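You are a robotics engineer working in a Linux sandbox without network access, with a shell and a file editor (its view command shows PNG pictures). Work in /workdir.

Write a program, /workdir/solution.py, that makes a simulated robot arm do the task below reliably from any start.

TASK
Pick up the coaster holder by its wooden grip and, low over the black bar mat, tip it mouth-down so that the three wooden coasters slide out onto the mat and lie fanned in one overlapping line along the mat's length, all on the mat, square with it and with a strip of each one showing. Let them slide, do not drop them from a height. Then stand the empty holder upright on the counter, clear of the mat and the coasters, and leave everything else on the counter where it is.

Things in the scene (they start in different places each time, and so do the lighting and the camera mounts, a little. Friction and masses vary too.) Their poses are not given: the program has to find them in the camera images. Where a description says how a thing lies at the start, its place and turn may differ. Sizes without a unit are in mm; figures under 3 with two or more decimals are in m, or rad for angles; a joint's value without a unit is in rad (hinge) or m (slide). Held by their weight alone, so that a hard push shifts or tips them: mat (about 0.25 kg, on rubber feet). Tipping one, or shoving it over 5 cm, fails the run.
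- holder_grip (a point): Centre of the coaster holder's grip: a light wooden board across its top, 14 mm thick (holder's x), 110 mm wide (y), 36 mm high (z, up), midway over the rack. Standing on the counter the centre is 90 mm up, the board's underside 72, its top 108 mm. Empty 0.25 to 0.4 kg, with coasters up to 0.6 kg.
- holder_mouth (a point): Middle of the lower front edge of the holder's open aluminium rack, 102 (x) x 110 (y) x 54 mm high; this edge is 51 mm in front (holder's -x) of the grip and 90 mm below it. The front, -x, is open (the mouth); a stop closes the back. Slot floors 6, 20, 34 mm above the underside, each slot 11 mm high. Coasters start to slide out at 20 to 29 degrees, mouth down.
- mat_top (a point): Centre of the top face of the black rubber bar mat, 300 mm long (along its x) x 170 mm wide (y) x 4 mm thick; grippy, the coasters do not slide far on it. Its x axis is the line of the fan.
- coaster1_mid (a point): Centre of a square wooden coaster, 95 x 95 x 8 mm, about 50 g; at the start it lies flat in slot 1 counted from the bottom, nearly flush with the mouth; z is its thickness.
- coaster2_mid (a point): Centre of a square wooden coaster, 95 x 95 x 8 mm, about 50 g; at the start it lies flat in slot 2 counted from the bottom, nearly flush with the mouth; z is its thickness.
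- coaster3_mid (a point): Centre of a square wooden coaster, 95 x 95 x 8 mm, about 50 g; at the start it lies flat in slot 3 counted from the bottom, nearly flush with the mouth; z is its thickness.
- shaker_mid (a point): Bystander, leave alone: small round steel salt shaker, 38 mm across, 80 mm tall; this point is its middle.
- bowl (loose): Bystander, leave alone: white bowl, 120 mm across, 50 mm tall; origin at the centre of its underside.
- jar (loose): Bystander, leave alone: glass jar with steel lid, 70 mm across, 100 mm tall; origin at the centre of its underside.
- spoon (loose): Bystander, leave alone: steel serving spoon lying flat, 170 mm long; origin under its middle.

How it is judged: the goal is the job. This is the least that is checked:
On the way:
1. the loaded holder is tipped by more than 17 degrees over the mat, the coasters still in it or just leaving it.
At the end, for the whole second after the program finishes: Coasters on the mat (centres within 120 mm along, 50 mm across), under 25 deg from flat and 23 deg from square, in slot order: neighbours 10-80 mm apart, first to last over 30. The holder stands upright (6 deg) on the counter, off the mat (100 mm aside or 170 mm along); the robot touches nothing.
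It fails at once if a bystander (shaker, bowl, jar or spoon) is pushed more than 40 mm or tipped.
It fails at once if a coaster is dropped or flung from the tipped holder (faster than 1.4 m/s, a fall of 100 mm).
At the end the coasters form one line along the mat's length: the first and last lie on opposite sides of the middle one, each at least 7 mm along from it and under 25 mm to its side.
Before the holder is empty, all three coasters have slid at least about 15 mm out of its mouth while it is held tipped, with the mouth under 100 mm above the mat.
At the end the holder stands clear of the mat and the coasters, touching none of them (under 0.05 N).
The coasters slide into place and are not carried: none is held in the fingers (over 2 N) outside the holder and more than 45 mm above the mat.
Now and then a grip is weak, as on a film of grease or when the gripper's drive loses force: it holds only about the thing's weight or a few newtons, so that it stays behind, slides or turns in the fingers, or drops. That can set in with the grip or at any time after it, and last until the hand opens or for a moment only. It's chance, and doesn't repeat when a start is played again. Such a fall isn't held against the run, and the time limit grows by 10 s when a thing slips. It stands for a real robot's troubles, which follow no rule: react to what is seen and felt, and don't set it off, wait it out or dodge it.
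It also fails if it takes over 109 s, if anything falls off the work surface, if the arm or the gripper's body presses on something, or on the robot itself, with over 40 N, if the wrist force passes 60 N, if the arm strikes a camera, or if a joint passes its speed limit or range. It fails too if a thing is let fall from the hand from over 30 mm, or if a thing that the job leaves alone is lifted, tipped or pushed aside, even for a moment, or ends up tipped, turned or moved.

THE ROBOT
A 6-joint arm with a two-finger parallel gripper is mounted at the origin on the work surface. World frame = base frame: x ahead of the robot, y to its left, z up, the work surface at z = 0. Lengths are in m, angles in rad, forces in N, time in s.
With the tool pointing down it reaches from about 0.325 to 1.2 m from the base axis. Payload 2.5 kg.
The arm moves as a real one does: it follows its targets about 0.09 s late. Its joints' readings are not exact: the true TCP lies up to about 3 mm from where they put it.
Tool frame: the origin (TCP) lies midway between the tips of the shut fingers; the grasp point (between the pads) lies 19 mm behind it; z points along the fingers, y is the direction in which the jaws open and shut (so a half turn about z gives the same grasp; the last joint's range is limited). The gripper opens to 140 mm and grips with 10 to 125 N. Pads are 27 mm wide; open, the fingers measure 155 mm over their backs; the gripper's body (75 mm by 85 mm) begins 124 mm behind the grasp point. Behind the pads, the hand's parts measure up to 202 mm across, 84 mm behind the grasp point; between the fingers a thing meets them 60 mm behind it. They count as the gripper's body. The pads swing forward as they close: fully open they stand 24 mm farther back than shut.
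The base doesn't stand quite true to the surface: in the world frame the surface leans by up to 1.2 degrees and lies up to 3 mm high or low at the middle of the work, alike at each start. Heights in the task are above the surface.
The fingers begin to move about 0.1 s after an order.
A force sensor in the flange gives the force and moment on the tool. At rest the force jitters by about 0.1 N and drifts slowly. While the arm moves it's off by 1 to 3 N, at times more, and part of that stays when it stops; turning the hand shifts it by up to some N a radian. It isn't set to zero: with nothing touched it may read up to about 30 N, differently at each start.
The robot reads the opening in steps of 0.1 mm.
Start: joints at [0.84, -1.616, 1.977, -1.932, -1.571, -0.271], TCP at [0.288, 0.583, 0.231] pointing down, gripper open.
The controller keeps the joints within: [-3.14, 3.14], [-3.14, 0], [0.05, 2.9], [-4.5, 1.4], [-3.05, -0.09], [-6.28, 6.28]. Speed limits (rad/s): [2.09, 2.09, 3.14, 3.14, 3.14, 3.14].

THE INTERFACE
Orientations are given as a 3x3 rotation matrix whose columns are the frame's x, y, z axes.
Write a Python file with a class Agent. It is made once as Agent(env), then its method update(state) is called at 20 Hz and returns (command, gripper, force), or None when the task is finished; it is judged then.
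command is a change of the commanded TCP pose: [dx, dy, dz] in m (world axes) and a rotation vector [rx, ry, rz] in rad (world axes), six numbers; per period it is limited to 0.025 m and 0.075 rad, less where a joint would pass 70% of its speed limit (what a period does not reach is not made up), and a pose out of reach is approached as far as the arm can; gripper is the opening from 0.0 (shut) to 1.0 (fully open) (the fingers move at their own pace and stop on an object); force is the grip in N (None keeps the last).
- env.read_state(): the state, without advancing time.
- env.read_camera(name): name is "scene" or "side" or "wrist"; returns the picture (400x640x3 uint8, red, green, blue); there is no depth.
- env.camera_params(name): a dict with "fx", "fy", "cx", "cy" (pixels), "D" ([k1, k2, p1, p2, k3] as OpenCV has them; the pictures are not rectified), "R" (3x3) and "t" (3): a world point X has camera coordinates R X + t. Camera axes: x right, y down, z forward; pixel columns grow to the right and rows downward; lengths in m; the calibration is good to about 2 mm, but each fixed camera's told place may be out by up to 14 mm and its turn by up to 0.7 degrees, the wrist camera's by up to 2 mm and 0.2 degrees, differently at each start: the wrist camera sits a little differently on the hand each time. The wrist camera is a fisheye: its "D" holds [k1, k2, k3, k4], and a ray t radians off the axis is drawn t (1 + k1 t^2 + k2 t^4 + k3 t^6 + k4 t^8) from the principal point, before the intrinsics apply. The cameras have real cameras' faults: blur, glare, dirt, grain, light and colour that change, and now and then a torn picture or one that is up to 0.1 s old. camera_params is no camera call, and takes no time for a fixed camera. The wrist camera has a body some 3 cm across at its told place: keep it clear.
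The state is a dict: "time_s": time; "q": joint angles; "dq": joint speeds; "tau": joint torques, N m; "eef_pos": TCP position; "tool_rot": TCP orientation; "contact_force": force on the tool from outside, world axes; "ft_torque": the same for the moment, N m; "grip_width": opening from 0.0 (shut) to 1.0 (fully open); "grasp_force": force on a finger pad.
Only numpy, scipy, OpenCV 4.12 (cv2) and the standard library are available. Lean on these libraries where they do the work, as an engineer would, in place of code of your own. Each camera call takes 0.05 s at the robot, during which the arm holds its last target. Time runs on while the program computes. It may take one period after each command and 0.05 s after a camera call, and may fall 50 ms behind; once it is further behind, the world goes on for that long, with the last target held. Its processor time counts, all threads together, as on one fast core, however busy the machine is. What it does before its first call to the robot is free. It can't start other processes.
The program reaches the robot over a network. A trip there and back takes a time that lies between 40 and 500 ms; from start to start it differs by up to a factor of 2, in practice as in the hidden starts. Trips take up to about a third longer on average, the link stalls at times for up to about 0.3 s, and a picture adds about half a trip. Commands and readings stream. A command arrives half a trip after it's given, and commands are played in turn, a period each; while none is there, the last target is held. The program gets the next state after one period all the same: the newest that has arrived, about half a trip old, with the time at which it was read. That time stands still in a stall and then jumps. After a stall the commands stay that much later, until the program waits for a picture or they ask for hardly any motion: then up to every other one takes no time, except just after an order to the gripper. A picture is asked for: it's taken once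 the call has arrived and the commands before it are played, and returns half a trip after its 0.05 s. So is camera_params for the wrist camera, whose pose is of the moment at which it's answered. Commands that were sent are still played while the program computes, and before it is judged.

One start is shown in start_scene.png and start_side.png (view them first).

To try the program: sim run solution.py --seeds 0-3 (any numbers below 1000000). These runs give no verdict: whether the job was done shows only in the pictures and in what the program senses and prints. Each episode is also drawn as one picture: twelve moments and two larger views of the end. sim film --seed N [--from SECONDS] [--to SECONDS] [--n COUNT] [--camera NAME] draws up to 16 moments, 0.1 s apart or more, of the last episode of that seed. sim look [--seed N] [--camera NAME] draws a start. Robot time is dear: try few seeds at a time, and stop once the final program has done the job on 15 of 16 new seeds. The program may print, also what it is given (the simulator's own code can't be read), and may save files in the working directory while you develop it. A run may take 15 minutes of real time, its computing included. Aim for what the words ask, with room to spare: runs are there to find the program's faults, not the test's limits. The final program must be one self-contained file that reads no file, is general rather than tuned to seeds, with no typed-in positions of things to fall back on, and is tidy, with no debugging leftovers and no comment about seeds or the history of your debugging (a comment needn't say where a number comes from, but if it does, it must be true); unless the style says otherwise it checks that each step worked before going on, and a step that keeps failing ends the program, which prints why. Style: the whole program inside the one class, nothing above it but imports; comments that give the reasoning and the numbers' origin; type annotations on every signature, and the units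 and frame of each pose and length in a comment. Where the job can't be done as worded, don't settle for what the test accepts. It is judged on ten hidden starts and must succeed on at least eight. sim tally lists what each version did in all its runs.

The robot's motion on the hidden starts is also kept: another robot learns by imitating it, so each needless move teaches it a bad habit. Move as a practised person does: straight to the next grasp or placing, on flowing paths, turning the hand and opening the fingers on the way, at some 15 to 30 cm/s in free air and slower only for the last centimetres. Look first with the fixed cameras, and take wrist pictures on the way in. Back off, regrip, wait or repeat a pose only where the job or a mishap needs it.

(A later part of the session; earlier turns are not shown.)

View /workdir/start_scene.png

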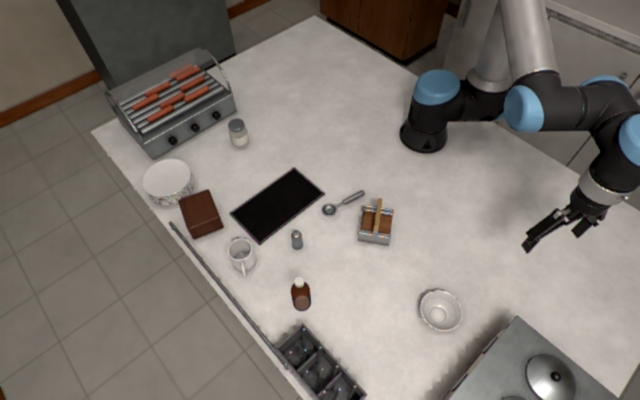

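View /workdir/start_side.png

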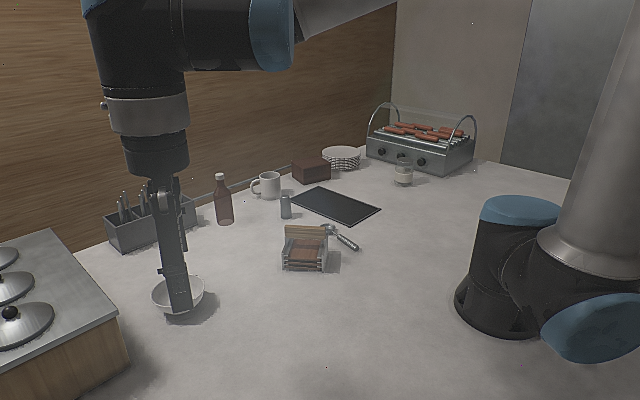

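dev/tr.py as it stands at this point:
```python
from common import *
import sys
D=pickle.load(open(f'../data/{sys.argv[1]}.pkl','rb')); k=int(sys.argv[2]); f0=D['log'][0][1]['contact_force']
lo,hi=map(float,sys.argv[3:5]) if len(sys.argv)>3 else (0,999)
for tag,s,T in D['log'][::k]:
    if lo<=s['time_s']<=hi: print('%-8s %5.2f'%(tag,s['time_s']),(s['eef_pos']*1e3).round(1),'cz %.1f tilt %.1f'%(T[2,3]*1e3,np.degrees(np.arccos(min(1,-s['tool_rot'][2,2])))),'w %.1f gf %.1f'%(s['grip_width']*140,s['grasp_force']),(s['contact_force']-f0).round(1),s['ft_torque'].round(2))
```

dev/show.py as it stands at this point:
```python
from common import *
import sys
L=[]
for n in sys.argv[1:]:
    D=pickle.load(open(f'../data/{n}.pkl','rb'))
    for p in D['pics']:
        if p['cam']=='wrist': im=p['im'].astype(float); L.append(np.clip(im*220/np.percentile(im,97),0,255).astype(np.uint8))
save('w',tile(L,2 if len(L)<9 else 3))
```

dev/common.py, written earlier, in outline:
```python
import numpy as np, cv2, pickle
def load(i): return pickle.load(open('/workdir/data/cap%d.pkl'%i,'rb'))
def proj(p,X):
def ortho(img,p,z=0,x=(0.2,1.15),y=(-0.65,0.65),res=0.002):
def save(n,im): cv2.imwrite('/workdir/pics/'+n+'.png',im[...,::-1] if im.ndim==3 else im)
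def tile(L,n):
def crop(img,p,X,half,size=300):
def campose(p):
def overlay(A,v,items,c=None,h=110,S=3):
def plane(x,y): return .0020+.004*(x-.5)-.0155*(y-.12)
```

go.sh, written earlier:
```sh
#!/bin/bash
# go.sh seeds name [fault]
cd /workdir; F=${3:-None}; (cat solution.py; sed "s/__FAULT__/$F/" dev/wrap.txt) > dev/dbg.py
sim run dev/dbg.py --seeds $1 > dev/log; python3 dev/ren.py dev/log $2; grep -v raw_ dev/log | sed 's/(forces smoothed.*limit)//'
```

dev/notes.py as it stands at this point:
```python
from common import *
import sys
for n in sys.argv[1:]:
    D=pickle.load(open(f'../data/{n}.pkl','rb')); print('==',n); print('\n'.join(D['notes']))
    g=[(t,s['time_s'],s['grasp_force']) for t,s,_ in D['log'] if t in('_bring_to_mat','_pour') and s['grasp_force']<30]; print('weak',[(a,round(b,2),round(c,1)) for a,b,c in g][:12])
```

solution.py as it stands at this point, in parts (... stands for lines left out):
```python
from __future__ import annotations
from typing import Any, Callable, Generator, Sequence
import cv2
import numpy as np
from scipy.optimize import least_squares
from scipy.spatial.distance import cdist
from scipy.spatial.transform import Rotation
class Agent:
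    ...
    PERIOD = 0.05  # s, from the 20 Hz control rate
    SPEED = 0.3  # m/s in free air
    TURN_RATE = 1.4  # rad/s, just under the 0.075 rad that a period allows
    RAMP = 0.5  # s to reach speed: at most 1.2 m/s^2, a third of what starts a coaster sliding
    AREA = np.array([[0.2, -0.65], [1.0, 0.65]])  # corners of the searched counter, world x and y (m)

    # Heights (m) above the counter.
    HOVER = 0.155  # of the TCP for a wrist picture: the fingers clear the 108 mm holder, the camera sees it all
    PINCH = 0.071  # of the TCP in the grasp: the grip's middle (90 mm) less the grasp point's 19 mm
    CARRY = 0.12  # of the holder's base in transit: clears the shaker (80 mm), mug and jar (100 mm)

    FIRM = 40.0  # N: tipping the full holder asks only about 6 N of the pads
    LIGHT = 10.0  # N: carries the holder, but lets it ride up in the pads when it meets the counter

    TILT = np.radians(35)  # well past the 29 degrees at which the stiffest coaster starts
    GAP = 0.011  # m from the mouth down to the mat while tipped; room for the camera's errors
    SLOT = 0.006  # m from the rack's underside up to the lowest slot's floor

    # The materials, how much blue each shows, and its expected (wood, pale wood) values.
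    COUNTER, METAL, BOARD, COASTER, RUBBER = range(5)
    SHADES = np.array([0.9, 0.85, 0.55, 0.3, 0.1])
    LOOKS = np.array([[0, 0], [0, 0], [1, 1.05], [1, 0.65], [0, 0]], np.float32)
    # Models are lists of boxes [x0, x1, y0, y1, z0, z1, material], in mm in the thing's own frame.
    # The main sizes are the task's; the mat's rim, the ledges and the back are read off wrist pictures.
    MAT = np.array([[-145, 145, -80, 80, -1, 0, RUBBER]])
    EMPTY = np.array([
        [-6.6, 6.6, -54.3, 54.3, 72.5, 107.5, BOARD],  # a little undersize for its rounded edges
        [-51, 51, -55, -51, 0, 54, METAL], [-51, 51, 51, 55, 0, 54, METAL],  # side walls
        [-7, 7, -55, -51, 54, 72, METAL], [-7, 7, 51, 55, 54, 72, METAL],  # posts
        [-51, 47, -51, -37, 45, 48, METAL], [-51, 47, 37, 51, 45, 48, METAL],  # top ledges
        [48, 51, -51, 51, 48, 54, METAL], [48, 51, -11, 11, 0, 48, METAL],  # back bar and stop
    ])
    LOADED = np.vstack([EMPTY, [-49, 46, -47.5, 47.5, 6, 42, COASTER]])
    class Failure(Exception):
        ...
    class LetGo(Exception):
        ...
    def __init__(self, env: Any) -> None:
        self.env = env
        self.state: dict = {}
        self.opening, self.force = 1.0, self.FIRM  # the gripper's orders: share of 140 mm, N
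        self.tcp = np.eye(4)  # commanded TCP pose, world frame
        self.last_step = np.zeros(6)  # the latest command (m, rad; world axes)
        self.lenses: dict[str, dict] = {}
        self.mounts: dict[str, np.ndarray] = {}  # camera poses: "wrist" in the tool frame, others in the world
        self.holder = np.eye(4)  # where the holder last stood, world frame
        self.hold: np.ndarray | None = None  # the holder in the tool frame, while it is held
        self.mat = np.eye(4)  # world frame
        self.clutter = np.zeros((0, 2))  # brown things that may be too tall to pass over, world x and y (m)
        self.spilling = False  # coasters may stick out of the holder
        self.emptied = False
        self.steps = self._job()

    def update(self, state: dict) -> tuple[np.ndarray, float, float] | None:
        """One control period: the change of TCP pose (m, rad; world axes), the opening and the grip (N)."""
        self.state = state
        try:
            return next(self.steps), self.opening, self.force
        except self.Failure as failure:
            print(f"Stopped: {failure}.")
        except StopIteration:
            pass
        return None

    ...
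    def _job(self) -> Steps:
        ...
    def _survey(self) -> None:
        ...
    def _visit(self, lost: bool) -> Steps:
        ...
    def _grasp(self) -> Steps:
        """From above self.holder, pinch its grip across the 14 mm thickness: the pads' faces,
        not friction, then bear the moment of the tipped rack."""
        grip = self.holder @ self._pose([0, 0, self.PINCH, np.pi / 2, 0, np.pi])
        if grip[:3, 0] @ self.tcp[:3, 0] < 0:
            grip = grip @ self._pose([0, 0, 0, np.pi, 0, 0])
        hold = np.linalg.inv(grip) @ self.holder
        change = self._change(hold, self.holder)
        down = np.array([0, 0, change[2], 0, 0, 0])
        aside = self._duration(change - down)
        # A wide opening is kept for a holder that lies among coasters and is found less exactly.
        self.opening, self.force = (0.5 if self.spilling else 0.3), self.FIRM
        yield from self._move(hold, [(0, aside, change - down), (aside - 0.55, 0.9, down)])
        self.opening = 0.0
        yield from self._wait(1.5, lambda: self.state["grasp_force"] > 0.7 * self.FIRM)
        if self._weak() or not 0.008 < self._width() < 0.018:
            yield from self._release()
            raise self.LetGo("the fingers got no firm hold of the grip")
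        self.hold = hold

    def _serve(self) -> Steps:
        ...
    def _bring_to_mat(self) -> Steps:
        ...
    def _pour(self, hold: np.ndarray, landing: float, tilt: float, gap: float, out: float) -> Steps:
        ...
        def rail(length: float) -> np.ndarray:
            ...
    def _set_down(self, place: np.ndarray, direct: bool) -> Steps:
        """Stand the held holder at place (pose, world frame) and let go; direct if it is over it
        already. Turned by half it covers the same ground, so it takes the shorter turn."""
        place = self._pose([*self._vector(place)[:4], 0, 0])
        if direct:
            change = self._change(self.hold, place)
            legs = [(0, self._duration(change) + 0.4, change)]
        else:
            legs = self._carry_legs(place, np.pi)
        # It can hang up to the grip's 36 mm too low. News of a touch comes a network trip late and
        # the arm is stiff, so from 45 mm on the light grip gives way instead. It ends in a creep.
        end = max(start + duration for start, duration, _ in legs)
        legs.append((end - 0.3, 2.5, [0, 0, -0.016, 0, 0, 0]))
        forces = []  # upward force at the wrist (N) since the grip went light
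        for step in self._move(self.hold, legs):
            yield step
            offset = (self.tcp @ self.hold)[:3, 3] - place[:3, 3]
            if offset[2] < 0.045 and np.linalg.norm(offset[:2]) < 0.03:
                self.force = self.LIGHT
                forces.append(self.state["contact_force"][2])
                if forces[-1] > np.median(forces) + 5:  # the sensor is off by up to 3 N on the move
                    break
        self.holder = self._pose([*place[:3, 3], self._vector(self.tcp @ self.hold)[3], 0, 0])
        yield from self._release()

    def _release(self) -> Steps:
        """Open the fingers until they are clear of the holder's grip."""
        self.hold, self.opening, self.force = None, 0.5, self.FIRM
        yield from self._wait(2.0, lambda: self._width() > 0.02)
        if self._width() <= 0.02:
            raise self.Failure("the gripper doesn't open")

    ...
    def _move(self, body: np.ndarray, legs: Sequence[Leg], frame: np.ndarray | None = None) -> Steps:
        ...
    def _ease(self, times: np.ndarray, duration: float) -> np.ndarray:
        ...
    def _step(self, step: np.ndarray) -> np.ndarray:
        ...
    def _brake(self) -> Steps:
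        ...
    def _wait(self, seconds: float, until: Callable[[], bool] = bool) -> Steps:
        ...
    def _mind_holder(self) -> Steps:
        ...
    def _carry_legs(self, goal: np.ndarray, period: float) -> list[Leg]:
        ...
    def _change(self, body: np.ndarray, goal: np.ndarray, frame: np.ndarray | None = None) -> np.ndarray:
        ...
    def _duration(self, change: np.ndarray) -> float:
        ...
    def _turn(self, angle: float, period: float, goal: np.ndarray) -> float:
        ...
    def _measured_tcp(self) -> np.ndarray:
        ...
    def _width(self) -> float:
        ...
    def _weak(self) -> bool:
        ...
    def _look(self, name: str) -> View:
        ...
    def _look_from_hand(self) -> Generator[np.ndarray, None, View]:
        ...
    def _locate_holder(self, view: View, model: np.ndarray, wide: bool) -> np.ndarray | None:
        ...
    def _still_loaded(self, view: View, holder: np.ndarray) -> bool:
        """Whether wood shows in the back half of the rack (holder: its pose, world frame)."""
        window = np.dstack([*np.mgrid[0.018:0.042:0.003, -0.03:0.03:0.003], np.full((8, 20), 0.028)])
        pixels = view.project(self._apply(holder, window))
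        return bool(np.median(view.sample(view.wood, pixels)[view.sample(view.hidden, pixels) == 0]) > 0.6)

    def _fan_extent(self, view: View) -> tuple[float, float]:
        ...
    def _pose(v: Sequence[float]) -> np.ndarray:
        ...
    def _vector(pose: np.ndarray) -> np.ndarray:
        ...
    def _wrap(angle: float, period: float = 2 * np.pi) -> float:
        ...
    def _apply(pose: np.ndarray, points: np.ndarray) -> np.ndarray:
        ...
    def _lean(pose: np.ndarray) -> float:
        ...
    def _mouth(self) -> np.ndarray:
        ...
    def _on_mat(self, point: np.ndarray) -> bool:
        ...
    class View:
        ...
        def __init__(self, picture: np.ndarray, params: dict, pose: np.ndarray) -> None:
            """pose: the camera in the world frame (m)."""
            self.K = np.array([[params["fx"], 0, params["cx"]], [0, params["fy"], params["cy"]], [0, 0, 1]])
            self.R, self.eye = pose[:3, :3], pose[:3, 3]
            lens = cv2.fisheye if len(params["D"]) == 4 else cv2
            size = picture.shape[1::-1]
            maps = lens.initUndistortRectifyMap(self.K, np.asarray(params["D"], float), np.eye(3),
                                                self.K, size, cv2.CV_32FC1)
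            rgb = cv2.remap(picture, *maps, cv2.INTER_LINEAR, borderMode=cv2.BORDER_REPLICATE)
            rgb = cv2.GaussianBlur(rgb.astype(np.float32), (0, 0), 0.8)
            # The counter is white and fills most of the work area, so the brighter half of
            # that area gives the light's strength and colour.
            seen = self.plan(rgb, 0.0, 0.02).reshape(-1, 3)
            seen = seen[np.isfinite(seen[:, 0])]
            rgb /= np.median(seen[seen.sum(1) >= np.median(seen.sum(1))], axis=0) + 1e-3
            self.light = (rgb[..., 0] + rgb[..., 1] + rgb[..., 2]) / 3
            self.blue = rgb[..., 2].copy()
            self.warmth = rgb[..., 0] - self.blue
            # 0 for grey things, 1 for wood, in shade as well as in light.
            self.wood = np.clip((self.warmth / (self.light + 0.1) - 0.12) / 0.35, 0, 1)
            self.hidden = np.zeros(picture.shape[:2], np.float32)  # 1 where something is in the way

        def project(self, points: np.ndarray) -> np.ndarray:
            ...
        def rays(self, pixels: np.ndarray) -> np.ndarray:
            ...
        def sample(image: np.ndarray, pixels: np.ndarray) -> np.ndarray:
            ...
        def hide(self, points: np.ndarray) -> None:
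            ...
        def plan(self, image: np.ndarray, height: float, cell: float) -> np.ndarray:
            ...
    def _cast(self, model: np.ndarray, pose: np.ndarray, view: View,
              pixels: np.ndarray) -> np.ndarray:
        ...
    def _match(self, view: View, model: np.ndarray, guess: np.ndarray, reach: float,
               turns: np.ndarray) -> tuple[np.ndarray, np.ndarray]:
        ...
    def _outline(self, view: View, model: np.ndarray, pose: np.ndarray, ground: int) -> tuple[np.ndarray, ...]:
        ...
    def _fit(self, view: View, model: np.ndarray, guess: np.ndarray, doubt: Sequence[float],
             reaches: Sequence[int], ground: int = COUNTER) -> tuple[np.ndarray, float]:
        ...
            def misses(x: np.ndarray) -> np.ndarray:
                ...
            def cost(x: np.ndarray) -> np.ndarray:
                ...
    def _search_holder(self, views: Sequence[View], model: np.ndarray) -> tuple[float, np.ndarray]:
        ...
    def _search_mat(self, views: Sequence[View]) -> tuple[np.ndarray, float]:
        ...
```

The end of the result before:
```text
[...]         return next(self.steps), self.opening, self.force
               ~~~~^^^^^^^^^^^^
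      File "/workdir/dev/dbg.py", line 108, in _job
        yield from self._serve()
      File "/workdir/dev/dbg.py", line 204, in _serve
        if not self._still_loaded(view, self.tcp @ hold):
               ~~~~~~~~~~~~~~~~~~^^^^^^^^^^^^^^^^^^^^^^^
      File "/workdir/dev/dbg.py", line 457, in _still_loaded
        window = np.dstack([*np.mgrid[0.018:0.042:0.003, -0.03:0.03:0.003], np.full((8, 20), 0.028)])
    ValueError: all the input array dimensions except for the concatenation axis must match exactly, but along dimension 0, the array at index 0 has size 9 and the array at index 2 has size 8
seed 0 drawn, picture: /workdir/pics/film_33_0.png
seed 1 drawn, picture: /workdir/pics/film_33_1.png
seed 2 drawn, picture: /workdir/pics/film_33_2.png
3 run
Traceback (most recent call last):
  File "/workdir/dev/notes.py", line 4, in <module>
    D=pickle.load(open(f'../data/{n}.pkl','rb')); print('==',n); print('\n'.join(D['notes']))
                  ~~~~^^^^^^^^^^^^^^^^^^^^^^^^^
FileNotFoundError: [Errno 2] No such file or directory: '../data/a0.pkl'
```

```bash
cd /workdir/dev; python3 - <<'E'
s=open('../solution.py').read()
s=s.replace('''        window = np.dstack([*np.mgrid[0.018:0.042:0.003, -0.03:0.03:0.003], np.full((8, 20), 0.028)])
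        pixels = view.project(self._apply(holder, window))''','''        x, y = np.meshgrid(np.arange(0.018, 0.042, 0.003), np.arange(-0.03, 0.03, 0.003))
        pixels = view.project(self._apply(holder, np.dstack([x, y, np.full_like(x, 0.028)])))''')
open('../solution.py','w').write(s)
E
./go.sh 0-2 a; python3 notes.py a0 a1 a2; python3 tr.py a0 2 15.5 19.5; python3 show.py a0 a1 a2
```

View /workdir/pics/w.png

```text
seed 0: ran (21.24 s, 0.47 s of it while the program computed)
  peaks : {'wrist_N': 52.15, 'joint_speed': 0.4}
  printed:
    The coasters lie from -72 to 70 mm along the mat.
    Done: the holder is empty and stands where it stood.
seed 1: ran (19.92 s, 0.51 s of it while the program computed)
  peaks : {'wrist_N': 37.25, 'joint_speed': 0.53}
  printed:
    The coasters lie from -70 to 64 mm along the mat.
    Done: the holder is empty and stands where it stood.
seed 2: ran (21.08 s, 0.43 s of it while the program computed)
  peaks : {'wrist_N': 43.42, 'joint_speed': 0.4}
  printed:
    The coasters lie from -54 to 74 mm along the mat.
    Done: the holder is empty and stands where it stood.
seed 0 drawn, picture: /workdir/pics/film_36_0.png
seed 1 drawn, picture: /workdir/pics/film_36_1.png
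seed 2 drawn, picture: /workdir/pics/film_36_2.png
3 run
== a0
 fit mat [603.1, 147.7, 4.0, -16.7, 0.0, -0.0] share 0.70  zerr -2.0
_visit match 0.84
_visit fit holder [584.8, -254.1, 2.8, -138.8, -0.5, 0.0] share 0.67  zerr -5.4
_bring_to_mat fit holder [578.6, 160.1, 71.8, 163.3, 0.3, 0.9] share 0.69  zerr 70.1
_bring_to_mat fit holder [584.3, 157.0, 53.6, -16.4, -0.8, 0.8] share 0.56  zerr 51.9
_bring_to_mat fit mat [615.8, 141.9, 4.7, -16.8, 0.3, -0.3] share 1.00  zerr -1.4
_visit match 0.93
_visit fit holder [586.4, -257.9, 1.3, -138.9, -0.0, 0.0] share 0.57  zerr -6.9
weak []
== a1
 fit mat [629.4, -133.2, 4.0, 15.4, 0.0, -0.0] share 1.00  zerr -6.4
_visit match 0.94
_visit fit holder [533.0, 135.2, 2.1, 36.9, -0.2, -0.1] share 0.75  zerr 0.2
_bring_to_mat fit holder [576.6, -155.6, 66.0, -164.5, 0.2, 0.4] share 0.83  zerr 59.4
_bring_to_mat fit holder [569.4, -152.4, 63.7, 17.3, 2.6, 3.8] share 0.55  zerr 57.2
_bring_to_mat fit mat [623.0, -138.5, 9.3, 15.1, 0.5, -1.1] share 1.00  zerr -1.2
_visit match 0.88
_visit fit holder [536.0, 137.8, 0.1, -143.1, -0.2, -0.0] share 0.96  zerr -1.7
weak []
== a2
 fit mat [477.7, 102.6, 4.0, -14.2, 0.0, -0.0] share 1.00  zerr -2.2
_visit match 0.96
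_visit fit holder [510.1, -274.6, 3.9, -3.3, -0.3, -0.1] share 0.81  zerr -4.3
_bring_to_mat fit holder [433.6, 82.6, 67.3, 165.8, -0.4, -0.4] share 0.80  zerr 65.0
_bring_to_mat fit holder [427.2, 84.3, 65.9, -13.7, 3.8, 0.2] share 0.65  zerr 63.7
_bring_to_mat fit mat [481.1, 84.2, 5.0, -14.4, 0.4, -0.7] share 1.00  zerr -1.5
_visit match 0.94
_visit fit holder [511.9, -276.9, 2.0, 176.9, -0.3, 0.0] share 0.96  zerr -6.2
weak []
_set_down 15.54 [506.6 138.2 188.6] cz 190.0 tilt 13.9 w 13.0 gf 40.5 [-2.3  0.8 -2.9] [ 0.2  -1.37 -0.3 ]
_set_down 15.64 [511.8 114.1 188.9] cz 190.2 tilt 13.1 w 13.0 gf 40.5 [-0.7  0.2 -3.5] [ 0.2  -1.37 -0.28]
_set_down 15.73 [517.2  88.8 189.2] cz 190.4 tilt 12.1 w 13.0 gf 40.5 [-1.   0.6 -2.7] [ 0.19 -1.3  -0.23]
_set_down 15.83 [523.   60.8 189.4] cz 190.5 tilt 11.1 w 13.0 gf 40.5 [-2.   0.9 -3. ] [ 0.25 -1.21 -0.22]
_set_down 15.95 [529.7  27.9 189.7] cz 190.7 tilt 9.9 w 13.0 gf 40.5 [-3.3  0.7 -3.5] [ 0.34 -1.12 -0.21]
_set_down 16.05 [535.4  -0.5 189.9] cz 190.8 tilt 8.9 w 13.0 gf 40.5 [-3.7 -0.8 -3.2] [ 0.42 -1.01 -0.21]
_set_down 16.13 [540.1 -24.4 190. ] cz 190.9 tilt 8.0 w 13.0 gf 40.5 [-3.5 -0.2 -4.1] [ 0.44 -0.95 -0.19]
_set_down 16.25 [546.7 -57.9 190.2] cz 190.9 tilt 6.8 w 13.0 gf 40.5 [-3.9 -1.5 -3.5] [ 0.48 -0.84 -0.17]
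_set_down 16.32 [550.9 -79.6 190.3] cz 191.0 tilt 6.1 w 13.0 gf 40.5 [-4.  -0.7 -3.4] [ 0.51 -0.76 -0.16]
_set_down 16.40 [ 555.1 -101.4  190.5] cz 190.0 tilt 5.3 w 13.0 gf 40.5 [-6.4 -1.7 -2.9] [ 0.52 -0.7  -0.15]
_set_down 16.52 [ 562.1 -137.9  190.5] cz 184.6 tilt 4.0 w 13.0 gf 40.5 [-5.5 -0.1 -3. ] [ 0.51 -0.59 -0.14]
_set_down 16.65 [ 569.  -173.5  190.6] cz 172.2 tilt 2.8 w 13.0 gf 40.5 [-4.8 -9.1 -3.4] [-0.93 -0.66 -0.03]
_set_down 16.75 [ 573.1 -195.1  190.6] cz 153.3 tilt 2.0 w 13.0 gf 40.5 [-6.4 -0.3 -3.4] [ 0.71 -0.37 -0.13]
_set_down 16.84 [ 577.7 -218.4  190.5] cz 130.4 tilt 1.2 w 13.0 gf 40.5 [-4.9 -2.9 -3.2] [ 0.25 -0.37 -0.09]
_set_down 16.95 [ 582.  -239.7  187.9] cz 107.9 tilt 0.5 w 13.0 gf 40.5 [-6.  -4.6 -2.8] [ 0.13 -0.33 -0.09]
_set_down 17.04 [ 584.  -249.8  180.7] cz 89.9 tilt 0.2 w 13.0 gf 40.5 [-6.1 -4.5 -1.1] [ 0.13 -0.31 -0.1 ]
_set_down 17.14 [ 584.8 -253.7  166.2] cz 78.8 tilt 0.0 w 13.0 gf 40.5 [-5.7 -2.2 -1.7] [ 0.27 -0.28 -0.09]
_set_down 17.24 [ 584.9 -254.2  145.9] cz 74.1 tilt 0.0 w 13.0 gf 40.5 [-6.2 -3.2 -2.7] [ 0.39 -0.25 -0.09]
_set_down 17.35 [ 584.7 -254.1  121.1] cz 73.1 tilt 0.0 w 13.0 gf 40.5 [-6.2 -2.7 -4.3] [ 0.41 -0.25 -0.09]
_set_down 17.45 [ 584.5 -253.8  100.1] cz 72.5 tilt 0.1 w 13.0 gf 40.5 [-6.9 -2.8 -5.3] [ 0.4  -0.23 -0.09]
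_set_down 17.55 [ 584.3 -253.7   84.8] cz 71.7 tilt 0.1 w 13.0 gf 40.5 [-6.2 -1.7 -5.6] [ 0.42 -0.24 -0.09]
_set_down 17.65 [ 584.3 -253.7   76.3] cz 70.9 tilt 0.1 w 13.0 gf 40.5 [-6.3 -2.4 -5.2] [ 0.4  -0.24 -0.09]
_release 17.75 [ 584.9 -254.    73.9] cz 70.9 tilt 0.0 w 13.0 gf 42.0 [-10.    3.8  16.9] [ 1.87  1.52 -0.32]
_release 17.84 [ 585.3 -254.4   73.8] cz 70.9 tilt 0.1 w 13.0 gf 42.6 [-12.6   5.1  24.4] [ 2.29  2.58 -0.29]
_release 17.95 [ 585.7 -254.8   73.7] cz 70.9 tilt 0.1 w 13.0 gf 44.3 [-15.9   7.7  38.6] [ 3.15  3.7  -0.26]
_release 18.04 [ 586.1 -255.    73.6] cz 70.9 tilt 0.2 w 13.0 gf 45.4 [-19.8   9.8  49. ] [ 4.09  5.17 -0.23]
_release 18.13 [ 586.3 -255.2   73.5] cz 70.9 tilt 0.2 w 13.8 gf 14.6 [-7.9 -1.2 18.5] [ 0.73  0.94 -0.17]
_visit   18.25 [ 585.  -254.2   71.2] cz 72.5 tilt 0.0 w 41.6 gf 0.0 [-7.  -2.8 -0.1] [ 0.45 -0.2  -0.09]
_visit   18.35 [ 584.8 -254.1   70.9] cz 82.1 tilt 0.0 w 66.6 gf 0.0 [-6.4 -2.9 -0.1] [ 0.44 -0.22 -0.09]
_visit   18.45 [ 584.8 -254.1   70.9] cz 101.5 tilt 0.0 w 69.9 gf 0.0 [-6.5 -3.  -0.1] [ 0.43 -0.21 -0.09]
_visit   18.55 [ 584.8 -254.1   70.9] cz 125.2 tilt 0.0 w 69.9 gf 0.0 [-6.2 -2.8  0. ] [ 0.43 -0.22 -0.09]
_visit   18.64 [ 584.8 -254.    71.2] cz 144.3 tilt 0.0 w 69.9 gf 0.0 [-6.8 -2.7 -0.4] [ 0.44 -0.21 -0.09]
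_visit   18.74 [ 584.6 -253.9   75.2] cz 153.5 tilt 0.0 w 69.9 gf 0.0 [-6.6 -2.7 -1.2] [ 0.45 -0.21 -0.09]
_visit   18.84 [ 584.4 -253.8   87.9] cz 155.0 tilt 0.1 w 69.9 gf 0.0 [-6.9 -1.7 -2.3] [ 0.44 -0.23 -0.1 ]
_visit   18.95 [ 584.7 -254.   110.8] cz 155.0 tilt 0.1 w 69.9 gf 0.0 [-6.  -1.9 -1.2] [ 0.44 -0.23 -0.08]
_visit   19.04 [ 585.  -254.2  131.5] cz 155.0 tilt 0.0 w 69.9 gf 0.0 [-6.8 -3.1  0.8] [ 0.43 -0.24 -0.09]
_visit   19.14 [ 585.2 -254.4  147.6] cz 155.0 tilt 0.1 w 69.9 gf 0.0 [-6.8 -3.   1.4] [ 0.44 -0.23 -0.09]
```

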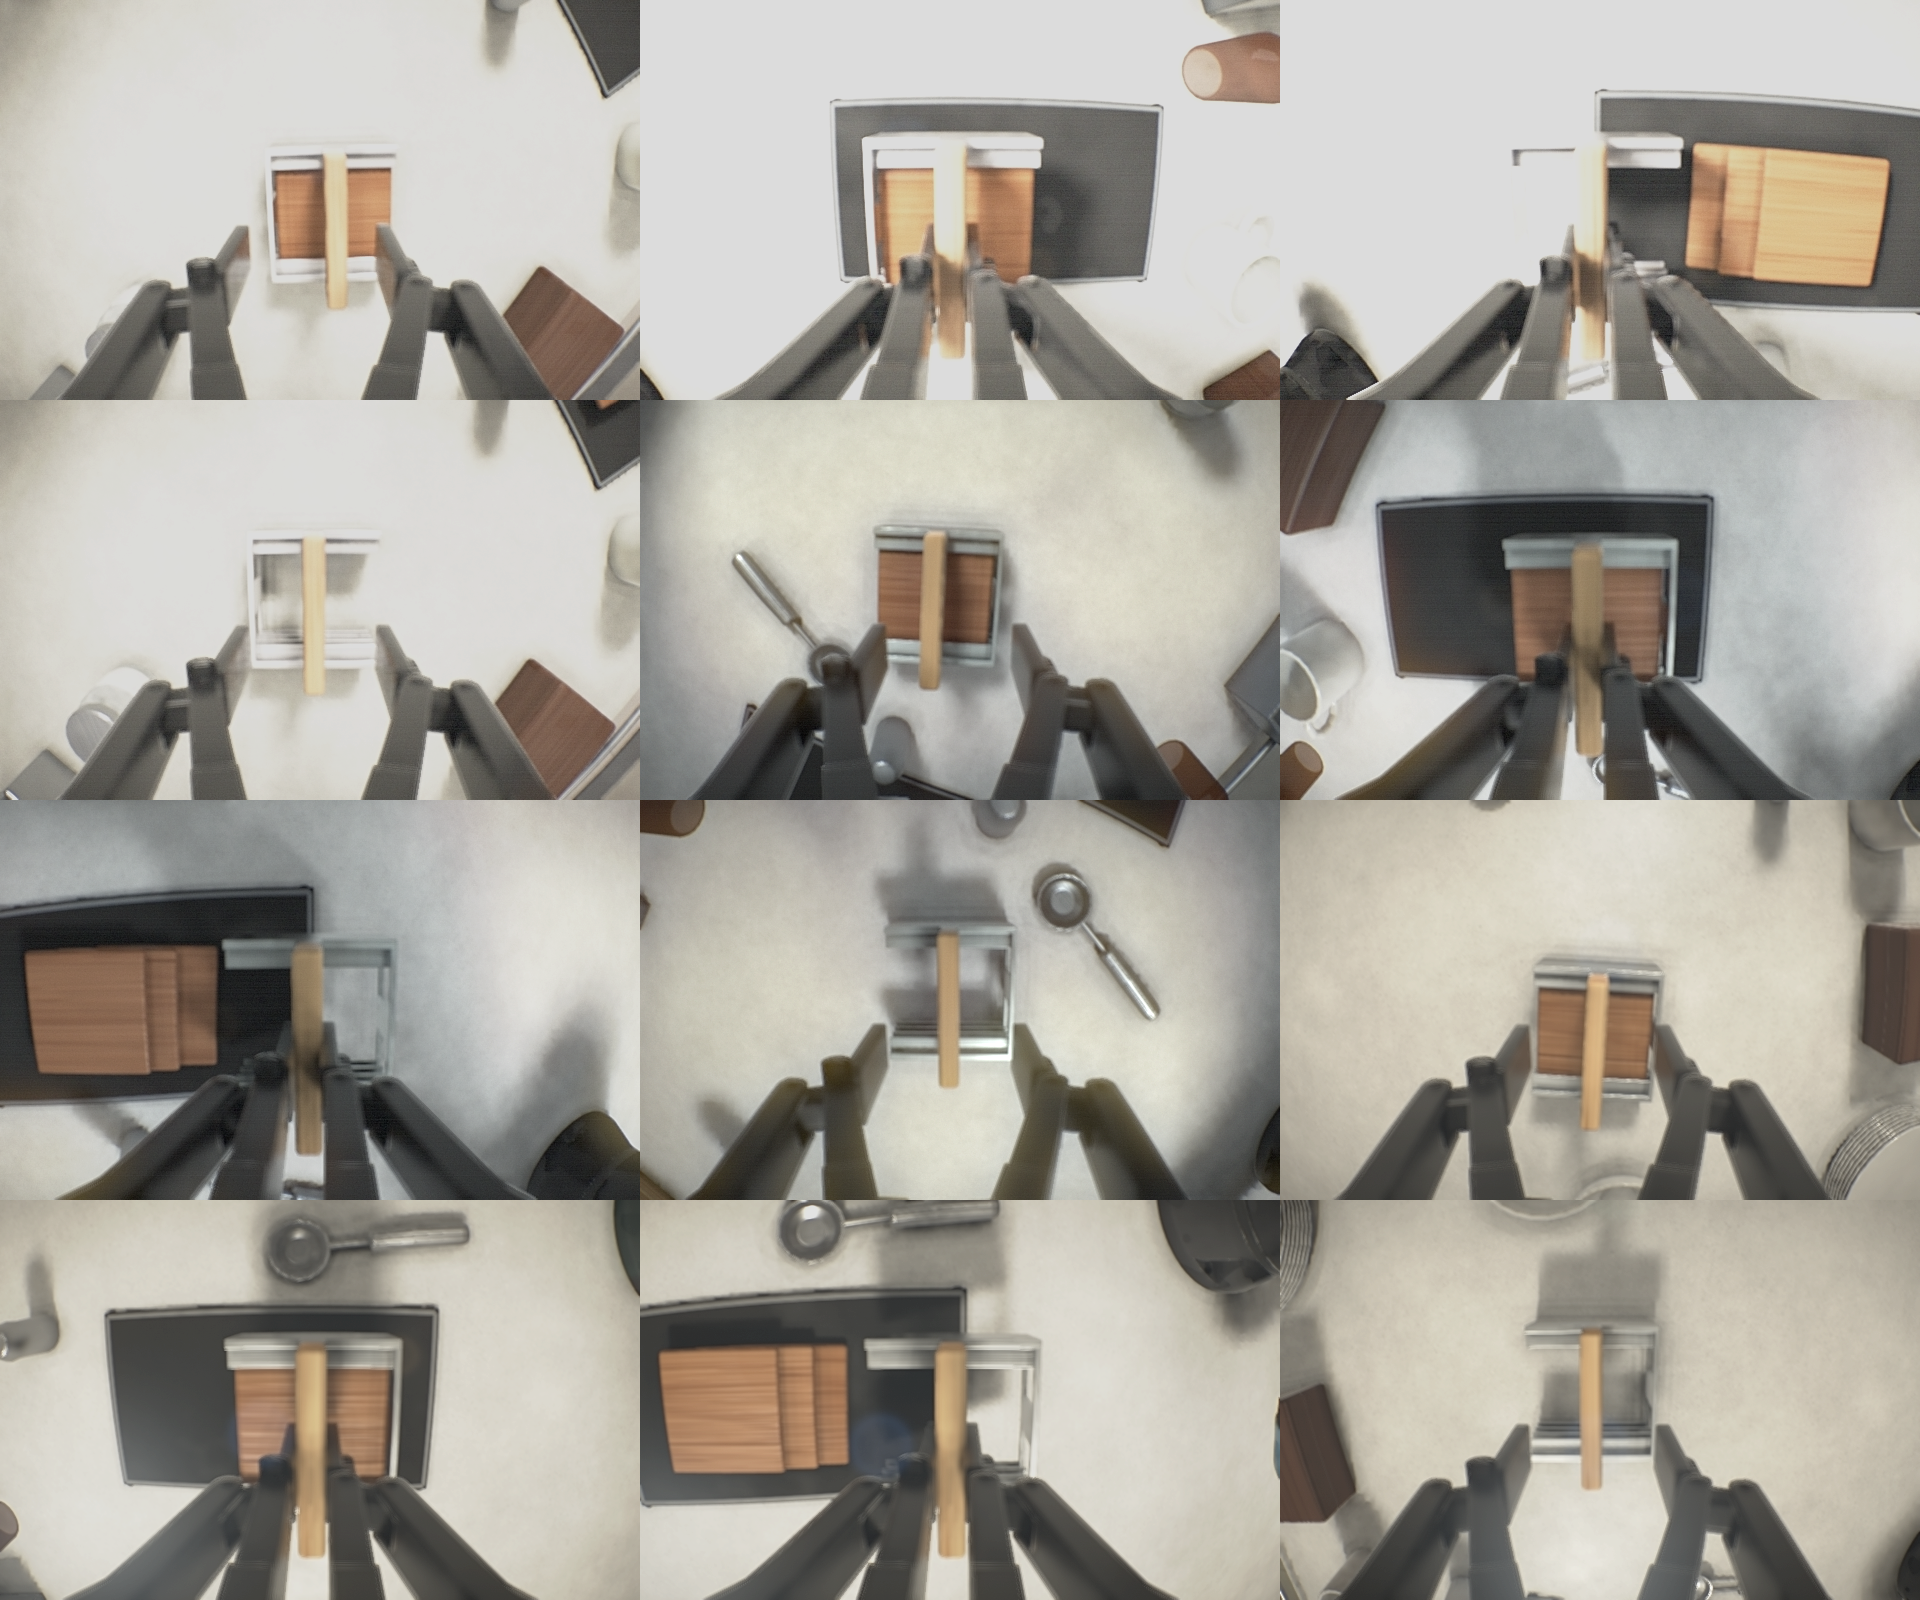

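```bash
cd /workdir; (cat solution.py; cat <<'E'

_B=Agent
class Agent(_B):
    def rep(s,t): print(t,'w %.2f gf %.1f fz %.1f z %.1f'%(s._width()*1e3,s.state['grasp_force'],s.state['contact_force'][2]-s.f0,s.state['eef_pos'][2]*1e3))
    def press(s,n):
        for k in range(n):
            yield s._step(np.array([0,0,-.0001,0,0,0]))
            if k%6==5: s.rep('press')
            if s.state['contact_force'][2]-s.f0>30: break
        yield s._step(np.array([0,0,.001,0,0,0]))
    def _job(s):
        s._survey(); yield from s._visit(False); s.f0=s.state['contact_force'][2]
        yield from s._grasp(); yield from s._move(s.hold,[(0,.5,[0,0,.003,0,0,0])]); yield from s._wait(.4); s.rep('held')
        s.force=10; s.opening=.05; yield from s._wait(.7); s.rep('f10 open 7mm')
        s.force=40
        for w in (12.5,13,13.3,13.6,13.9,14.2):
            s.opening=w/140; yield from s._wait(.6); s.rep('open %.1f'%w)
        s.opening=.2; yield from s._wait(.4); yield from s._move(s.hold,[(0,.3,[0,0,-.003,0,0,0])]); s.force=10; s.opening=0; yield from s._wait(1.); s.rep('regrip 10')
        yield from s.press(60)
        s.opening=.2; yield from s._wait(.4)
E
) > dev/exp.py; sim run dev/exp.py --seeds 1
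```

```text
seed 1: ran (15.56 s, 0.27 s of it while the program computed)
  peaks (forces smoothed over 0.04 s; joint_speed as a share of its limit): {'wrist_N': 36.43, 'joint_speed': 0.39}
  printed:
    held w 12.69 gf 41.9 fz -4.8 z 75.8
    f10 open 7mm w 12.69 gf 41.9 fz -4.9 z 75.8
    open 12.5 w 12.83 gf 37.5 fz -4.9 z 75.8
    open 13.0 w 13.25 gf 24.9 fz -4.9 z 75.8
    open 13.3 w 13.40 gf 17.3 fz -4.6 z 75.8
    open 13.6 w 13.68 gf 9.7 fz -4.7 z 75.8
    open 13.9 w 13.96 gf 3.0 fz -3.4 z 75.8
    open 14.2 w 14.24 gf 0.5 fz -0.9 z 76.0
    regrip 10 w 13.68 gf 12.4 fz 2.2 z 73.2
    press w 13.68 gf 12.4 fz 2.2 z 73.2
    press w 13.68 gf 13.8 fz 14.9 z 73.2
    press w 13.68 gf 14.7 fz 22.4 z 73.0
seed 1 drawn, picture: /workdir/pics/film_37_1.png
1 run
```

```bash
cd /workdir/dev; python3 - <<'E'
s=open('../solution.py').read()
def rep(a,b):
    global s
    assert s.count(a)==1,a
    s=s.replace(a,b)
rep('''    LIGHT = 10.0  # N: carries the holder, but lets it ride up in the pads when it meets the counter
''','')
rep("self.opening, self.force = 1.0, self.FIRM  # the gripper's orders: share of 140 mm, N","self.opening = 1.0  # the gripper's order, as a share of 140 mm")
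rep("self.opening, self.force\n","self.opening, self.FIRM\n")
rep("self.opening, self.force = (0.5 if self.spilling else 0.3), self.FIRM","self.opening = 0.5 if self.spilling else 0.3")
rep("self.hold, self.opening, self.force = None, 0.5, self.FIRM","self.hold, self.opening = None, 0.5")
rep('''        # It can hang up to the grip's 36 mm too low. News of a touch comes a network trip late and
        # the arm is stiff, so from 45 mm on the light grip gives way instead. It ends in a creep.
''','''        # It may hang low after a slip, news of a touch comes a network trip late, and the arm is
        # stiff. So for the last 28 mm the grip is eased, and the holder can ride up in the pads.
''')
rep("legs.append((end - 0.3, 2.5, [0, 0, -0.016, 0, 0, 0]))","legs.append((end - 0.2, 3.5, [0, 0, -0.015, 0, 0, 0]))  # creep on until it is felt to stand")
rep("since the grip went light","since the grip was eased")
rep('''            if offset[2] < 0.045 and np.linalg.norm(offset[:2]) < 0.03:
                self.force = self.LIGHT
''','''            if offset[2] < 0.028 and np.linalg.norm(offset[:2]) < 0.03:
                if not forces and not self._weak():
                    # A lower force order doesn't loosen the fingers. Giving back three quarters
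                    # of the pads' squeeze on the 14 mm grip does, and leaves about 10 N.
                    self.opening = (0.014 - (0.014 - self._width()) / 4) / 0.14
''')
rep("np.median(forces) + 5:","np.median(forces) + 4:")
rep("[-145, 145, -80, 80, -1, 0, RUBBER]","[-144.5, 144.5, -79.5, 79.5, -1, 0, RUBBER]")
rep('''            self.K = np.array([[params["fx"], 0, params["cx"]], [0, params["fy"], params["cy"]], [0, 0, 1]])
            self.R, self.eye = pose[:3, :3], pose[:3, 3]
            lens = cv2.fisheye if len(params["D"]) == 4 else cv2
            size = picture.shape[1::-1]
            maps = lens.initUndistortRectifyMap(self.K, np.asarray(params["D"], float), np.eye(3),
                                                self.K, size, cv2.CV_32FC1)
''','''            self.R, self.eye = pose[:3, :3], pose[:3, 3]
            raw = np.array([[params["fx"], 0, params["cx"]], [0, params["fy"], params["cy"]], [0, 0, 1]])
            # Straightened, the fisheye's picture spreads some 90 pixels farther to each side.
            lens, margin = (cv2.fisheye, 90) if len(params["D"]) == 4 else (cv2, 0)
            self.K = raw + [[0, 0, margin], [0, 0, 0], [0, 0, 0]]
            maps = lens.initUndistortRectifyMap(raw, np.asarray(params["D"], float), np.eye(3), self.K,
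                                                (picture.shape[1] + 2 * margin, picture.shape[0]), cv2.CV_32FC1)
''')
rep("np.zeros(picture.shape[:2], np.float32)","np.zeros_like(self.light)")
open('../solution.py','w').write(s)
E
cat > fan.py <<'E'
from common import *
import sys; sys.path.insert(0,'..')
from solution import Agent
A=Agent(None);L=[]
for n in sys.argv[1:]:
    D=pickle.load(open(f'../data/{n}.pkl','rb')); ps=[p for p in D['pics'] if p['tag']=='_pour']
    if not ps: continue
    p=ps[-1]; X,Y=np.meshgrid(np.arange(-.16,.16,.0007),np.arange(.1,-.1,-.0007)); W=A._apply(p['mat'],np.dstack([X,Y,0*X+.012]))
    q=dict(p['p']);q['R']=p['T'][:3,:3].T;q['t']=-q['R']@p['T'][:3,3]; uv=proj(q,W).astype(np.float32)
    im=cv2.remap(p['im'],uv[...,0],uv[...,1],1).astype(float); im=np.clip(im*230/np.percentile(im,97),0,255).astype(np.uint8)
    for x in range(-150,151,10): cv2.line(im,(int((x+160)/.7),140),(int((x+160)/.7),146+6*(x%50==0)),(0,255,0))
    cv2.putText(im,n,(5,25),0,.8,(255,0,0),2);L.append(im)
save('fan',tile(L,4))
E
./go.sh 5-9 a; python3 notes.py a5 a6 a7 a8 a9; python3 fan.py a0 a1 a2 a5 a6 a7 a8 a9;  python3 tr.py a5 1 | grep -B14 -A8 -m1 _release
```

View /workdir/pics/fan.png

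```text
seed 5: ran (19.63 s, 0.49 s of it while the program computed)
  peaks : {'wrist_N': 17.15, 'joint_speed': 0.57}
  printed:
    The coasters lie from -58 to 118 mm along the mat.
    Done: the holder is empty and stands where it stood.
seed 6: ran (21.07 s, 0.46 s of it while the program computed)
  peaks : {'wrist_N': 25.56, 'joint_speed': 0.39}
  printed:
    The coasters lie from -72 to 112 mm along the mat.
    Done: the holder is empty and stands where it stood.
seed 7: ran (4.28 s, 0.77 s of it while the program computed)
  peaks : {'wrist_N': 0.04, 'joint_speed': 0.0}
  printed:
    Stopped: the fixed cameras don't show the holder (0.91) and the mat (0.50).
seed 8: ran (21.39 s, 0.44 s of it while the program computed)
  peaks : {'wrist_N': 29.4, 'joint_speed': 0.62}
  printed:
    The coasters lie from -58 to 106 mm along the mat.
    Done: the holder is empty and stands where it stood.
seed 9: stopped at 7.27 s: the program stopped with an error, or used up its computing time (7.27 s, 0.32 s of it while the program computed)
  peaks : {'wrist_N': 4.61, 'joint_speed': 0.28}
  printed:
    Traceback (most recent call last):
      File "/workdir/dev/dbg.py", line 740, in update
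        r=super().update(st)
      File "/workdir/dev/dbg.py", line 86, in update
        return next(self.steps), self.opening, self.FIRM
               ~~~~^^^^^^^^^^^^
      File "/workdir/dev/dbg.py", line 107, in _job
        yield from self._serve()
      File "/workdir/dev/dbg.py", line 197, in _serve
        hold, out = (yield from self._bring_to_mat()), 0.0
                     ^^^^^^^^^^^^^^^^^^^^^^^^^^^^^^^
      File "/workdir/dev/dbg.py", line 749, in f
        return (yield from getattr(_Base,n)(s,*a,**k))
                ^^^^^^^^^^^^^^^^^^^^^^^^^^^^^^^^^^^^^
      File "/workdir/dev/dbg.py", line 227, in _bring_to_mat
        yield from self._set_down(self.holder, direct=True)
      File "/workdir/dev/dbg.py", line 749, in f
        return (yield from getattr(_Base,n)(s,*a,**k))
                ^^^^^^^^^^^^^^^^^^^^^^^^^^^^^^^^^^^^^
      File "/workdir/dev/dbg.py", line 286, in _set_down
        change = self._change(self.hold, place)
      File "/workdir/dev/dbg.py", line 390, in _change
        now = self.tcp @ body if frame is None else np.linalg.inv(frame) @ self.tcp @ body
              ~~~~~~~~~^~~~~~
    ValueError: matmul: Input operand 1 does not have enough dimensions (has 0, gufunc core with signature (n?,k),(k,m?)->(n?,m?) requires 1)
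seed 5 drawn, picture: /workdir/pics/film_42_5.png
seed 6 drawn, picture: /workdir/pics/film_42_6.png
seed 8 drawn, picture: /workdir/pics/film_42_8.png
seed 9 drawn, picture: /workdir/pics/film_42_9.png
5 run
== a5
 fit mat [582.4, -268.6, 4.0, -6.5, 0.0, -0.0] share 0.69  zerr -8.3
_visit match 0.96
_visit fit holder [641.6, 149.3, 0.6, 28.8, -0.1, -0.1] share 0.82  zerr -1.5
_bring_to_mat fit holder [537.0, -256.8, 64.9, 173.5, -0.3, -0.5] share 0.75  zerr 56.9
_bring_to_mat fit holder [531.3, -256.0, 63.7, -6.4, 2.3, 0.4] share 0.63  zerr 55.8
_bring_to_mat fit mat [580.8, -256.7, 11.1, -7.8, 0.4, -1.0] share 1.00  zerr -1.0
_visit match 0.96
_visit fit holder [643.5, 148.9, -0.2, -151.4, 0.0, 0.0] share 1.00  zerr -2.3
weak []
== a6
 fit mat [630.5, 242.4, 4.0, -4.1, 0.0, -0.0] share 0.68  zerr -0.6
_visit match 0.86
_visit fit holder [598.2, -192.0, 2.7, 121.4, 0.2, 0.0] share 0.46  zerr -4.5
_bring_to_mat fit holder [574.4, 248.6, 74.7, 175.8, 0.8, 1.1] share 0.74  zerr 74.4
_bring_to_mat fit holder [567.9, 249.1, 75.2, -4.7, 2.4, -1.1] share 0.67  zerr 74.9
_bring_to_mat fit mat [621.6, 235.5, 5.7, -4.6, 0.1, -0.5] share 1.00  zerr 1.0
_visit match 0.84
_visit fit holder [596.4, -193.1, 1.0, 121.6, -0.0, 0.0] share 0.94  zerr -6.3
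weak []
== a7
 fit mat [456.8, -56.5, 4.0, -9.7, 0.0, -0.0] share 0.50  zerr -4.6
 fit mat [456.9, -56.5, 4.0, -9.7, 0.0, -0.0] share 0.50  zerr -4.6
 fit mat [456.8, -56.5, 4.0, -9.7, 0.0, -0.0] share 0.50  zerr -4.6
weak []
== a8
 fit mat [585.1, 150.6, 4.0, 9.1, 0.0, -0.0] share 1.00  zerr -1.9
_visit match 0.92
_visit fit holder [502.4, -256.3, 1.6, -50.6, -0.2, -0.0] share 0.60  zerr -6.2
_bring_to_mat fit holder [530.1, 152.5, 70.2, -170.8, -0.3, 0.3] share 0.88  zerr 68.6
_bring_to_mat fit holder [523.3, 152.2, 68.6, 9.6, 3.8, 0.3] share 0.65  zerr 67.0
_bring_to_mat fit mat [575.2, 158.4, 5.6, 9.5, 0.5, -0.9] share 1.00  zerr -0.1
_visit match 0.98
_visit fit holder [504.1, -258.2, 1.9, 129.5, -0.3, 0.0] share 1.00  zerr -5.9
weak []
_set_down 15.61 [641.1 148.2 173.4] cz 89.1 tilt 0.0 w 12.8 gf 39.4 [ 3.  -2.6 -1.8] [-1.24 -0.43 -0.56]
_set_down 15.67 [641.6 149.  164. ] cz 82.3 tilt 0.0 w 12.8 gf 39.4 [ 3.5 -3.8 -2.4] [-1.24 -0.39 -0.56]
_set_down 15.71 [641.7 149.2 155.8] cz 77.3 tilt 0.0 w 12.8 gf 39.4 [ 3.7 -2.9 -3.8] [-1.25 -0.39 -0.55]
_set_down 15.77 [641.7 149.3 142.9] cz 74.1 tilt 0.0 w 12.8 gf 39.4 [ 3.  -3.2 -3.6] [-1.28 -0.36 -0.56]
_set_down 15.81 [641.6 149.3 133.1] cz 72.3 tilt 0.0 w 12.8 gf 39.4 [ 3.5 -3.5 -3.7] [-1.29 -0.37 -0.56]
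_set_down 15.85 [641.5 149.3 123.3] cz 71.6 tilt 0.0 w 12.8 gf 39.4 [ 4.1 -4.  -4.1] [-1.29 -0.36 -0.56]
_set_down 15.91 [641.3 149.3 110.1] cz 71.5 tilt 0.0 w 12.8 gf 39.4 [ 2.3 -3.6 -4.2] [-1.31 -0.34 -0.55]
_set_down 15.97 [641.2 149.3  98.2] cz 71.3 tilt 0.1 w 12.8 gf 39.4 [ 2.6 -3.6 -4.4] [-1.3  -0.4  -0.57]
_set_down 16.00 [641.  149.3  92.2] cz 71.2 tilt 0.1 w 13.5 gf 17.4 [ 2.8 -3.9 -4.6] [-1.33 -0.31 -0.55]
_set_down 16.06 [640.9 149.3  83.6] cz 71.0 tilt 0.1 w 13.8 gf 7.5 [ 3.  -3.8 -4.6] [-1.3  -0.36 -0.55]
_set_down 16.12 [640.9 149.3  77.6] cz 70.8 tilt 0.1 w 13.8 gf 7.4 [ 3.3 -3.3 -4.6] [-1.29 -0.36 -0.55]
_set_down 16.17 [640.9 149.3  74.1] cz 70.5 tilt 0.1 w 13.8 gf 7.4 [ 3.4 -3.7 -5.1] [-1.33 -0.37 -0.57]
_set_down 16.20 [641.  149.3  72.8] cz 70.3 tilt 0.1 w 13.8 gf 7.8 [ 2.8 -2.3 -0.7] [-1.13 -0.25 -0.58]
_set_down 16.26 [641.2 149.3  71.6] cz 70.0 tilt 0.1 w 13.8 gf 7.8 [ 3.1 -2.6 -0.6] [-1.18 -0.24 -0.57]
_release 16.31 [641.5 149.3  71.5] cz 70.0 tilt 0.0 w 13.8 gf 7.9 [ 2.6 -3.1  3. ] [-1.3   0.03 -0.57]
_release 16.36 [641.7 149.3  71.5] cz 70.0 tilt 0.0 w 13.8 gf 8.3 [ 1.2 -3.   5.9] [-1.3   0.43 -0.59]
_release 16.42 [641.8 149.3  71.5] cz 70.0 tilt 0.0 w 13.8 gf 8.7 [-0.2 -3.1  9.5] [-1.28  0.9  -0.59]
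_release 16.47 [641.9 149.3  71.4] cz 70.0 tilt 0.0 w 13.8 gf 8.9 [-0.3 -3.  11.9] [-1.26  1.07 -0.59]
_release 16.52 [642.  149.3  71.4] cz 70.0 tilt 0.1 w 13.8 gf 9.1 [-1.  -3.1 14.8] [-1.24  1.33 -0.6 ]
_release 16.56 [642.2 149.3  71.3] cz 70.0 tilt 0.1 w 13.8 gf 9.2 [-1.3 -3.  16.6] [-1.2   1.49 -0.6 ]
_release 16.61 [642.3 149.3  71.2] cz 70.0 tilt 0.1 w 13.8 gf 9.2 [-1.6 -3.3 16.6] [-1.34  1.47 -0.6 ]
_release 16.67 [642.3 149.3  71.1] cz 70.0 tilt 0.1 w 13.8 gf 9.2 [-1.7 -3.1 16.7] [-1.4   1.48 -0.59]
_release 16.71 [642.3 149.3  70.9] cz 70.0 tilt 0.1 w 17.9 gf 0.0 [ 3.7 -2.8  0.1] [-1.29 -0.36 -0.56]
Traceback (most recent call last):
  File "/workdir/dev/notes.py", line 4, in <module>
    D=pickle.load(open(f'../data/{n}.pkl','rb')); print('==',n); print('\n'.join(D['notes']))
                  ~~~~^^^^^^^^^^^^^^^^^^^^^^^^^
FileNotFoundError: [Errno 2] No such file or directory: '../data/a9.pkl'
Traceback (most recent call last):
  File "/workdir/dev/fan.py", line 6, in <module>
    D=pickle.load(open(f'../data/{n}.pkl','rb')); ps=[p for p in D['pics'] if p['tag']=='_pour']
                  ~~~~^^^^^^^^^^^^^^^^^^^^^^^^^
FileNotFoundError: [Errno 2] No such file or directory: '../data/a9.pkl'
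Exception ignored on flushing sys.stdout:
BrokenPipeError: [Errno 32] Broken pipe
```

```text
The path /workdir/pics/fan.png does not exist. Please provide a valid path.
```

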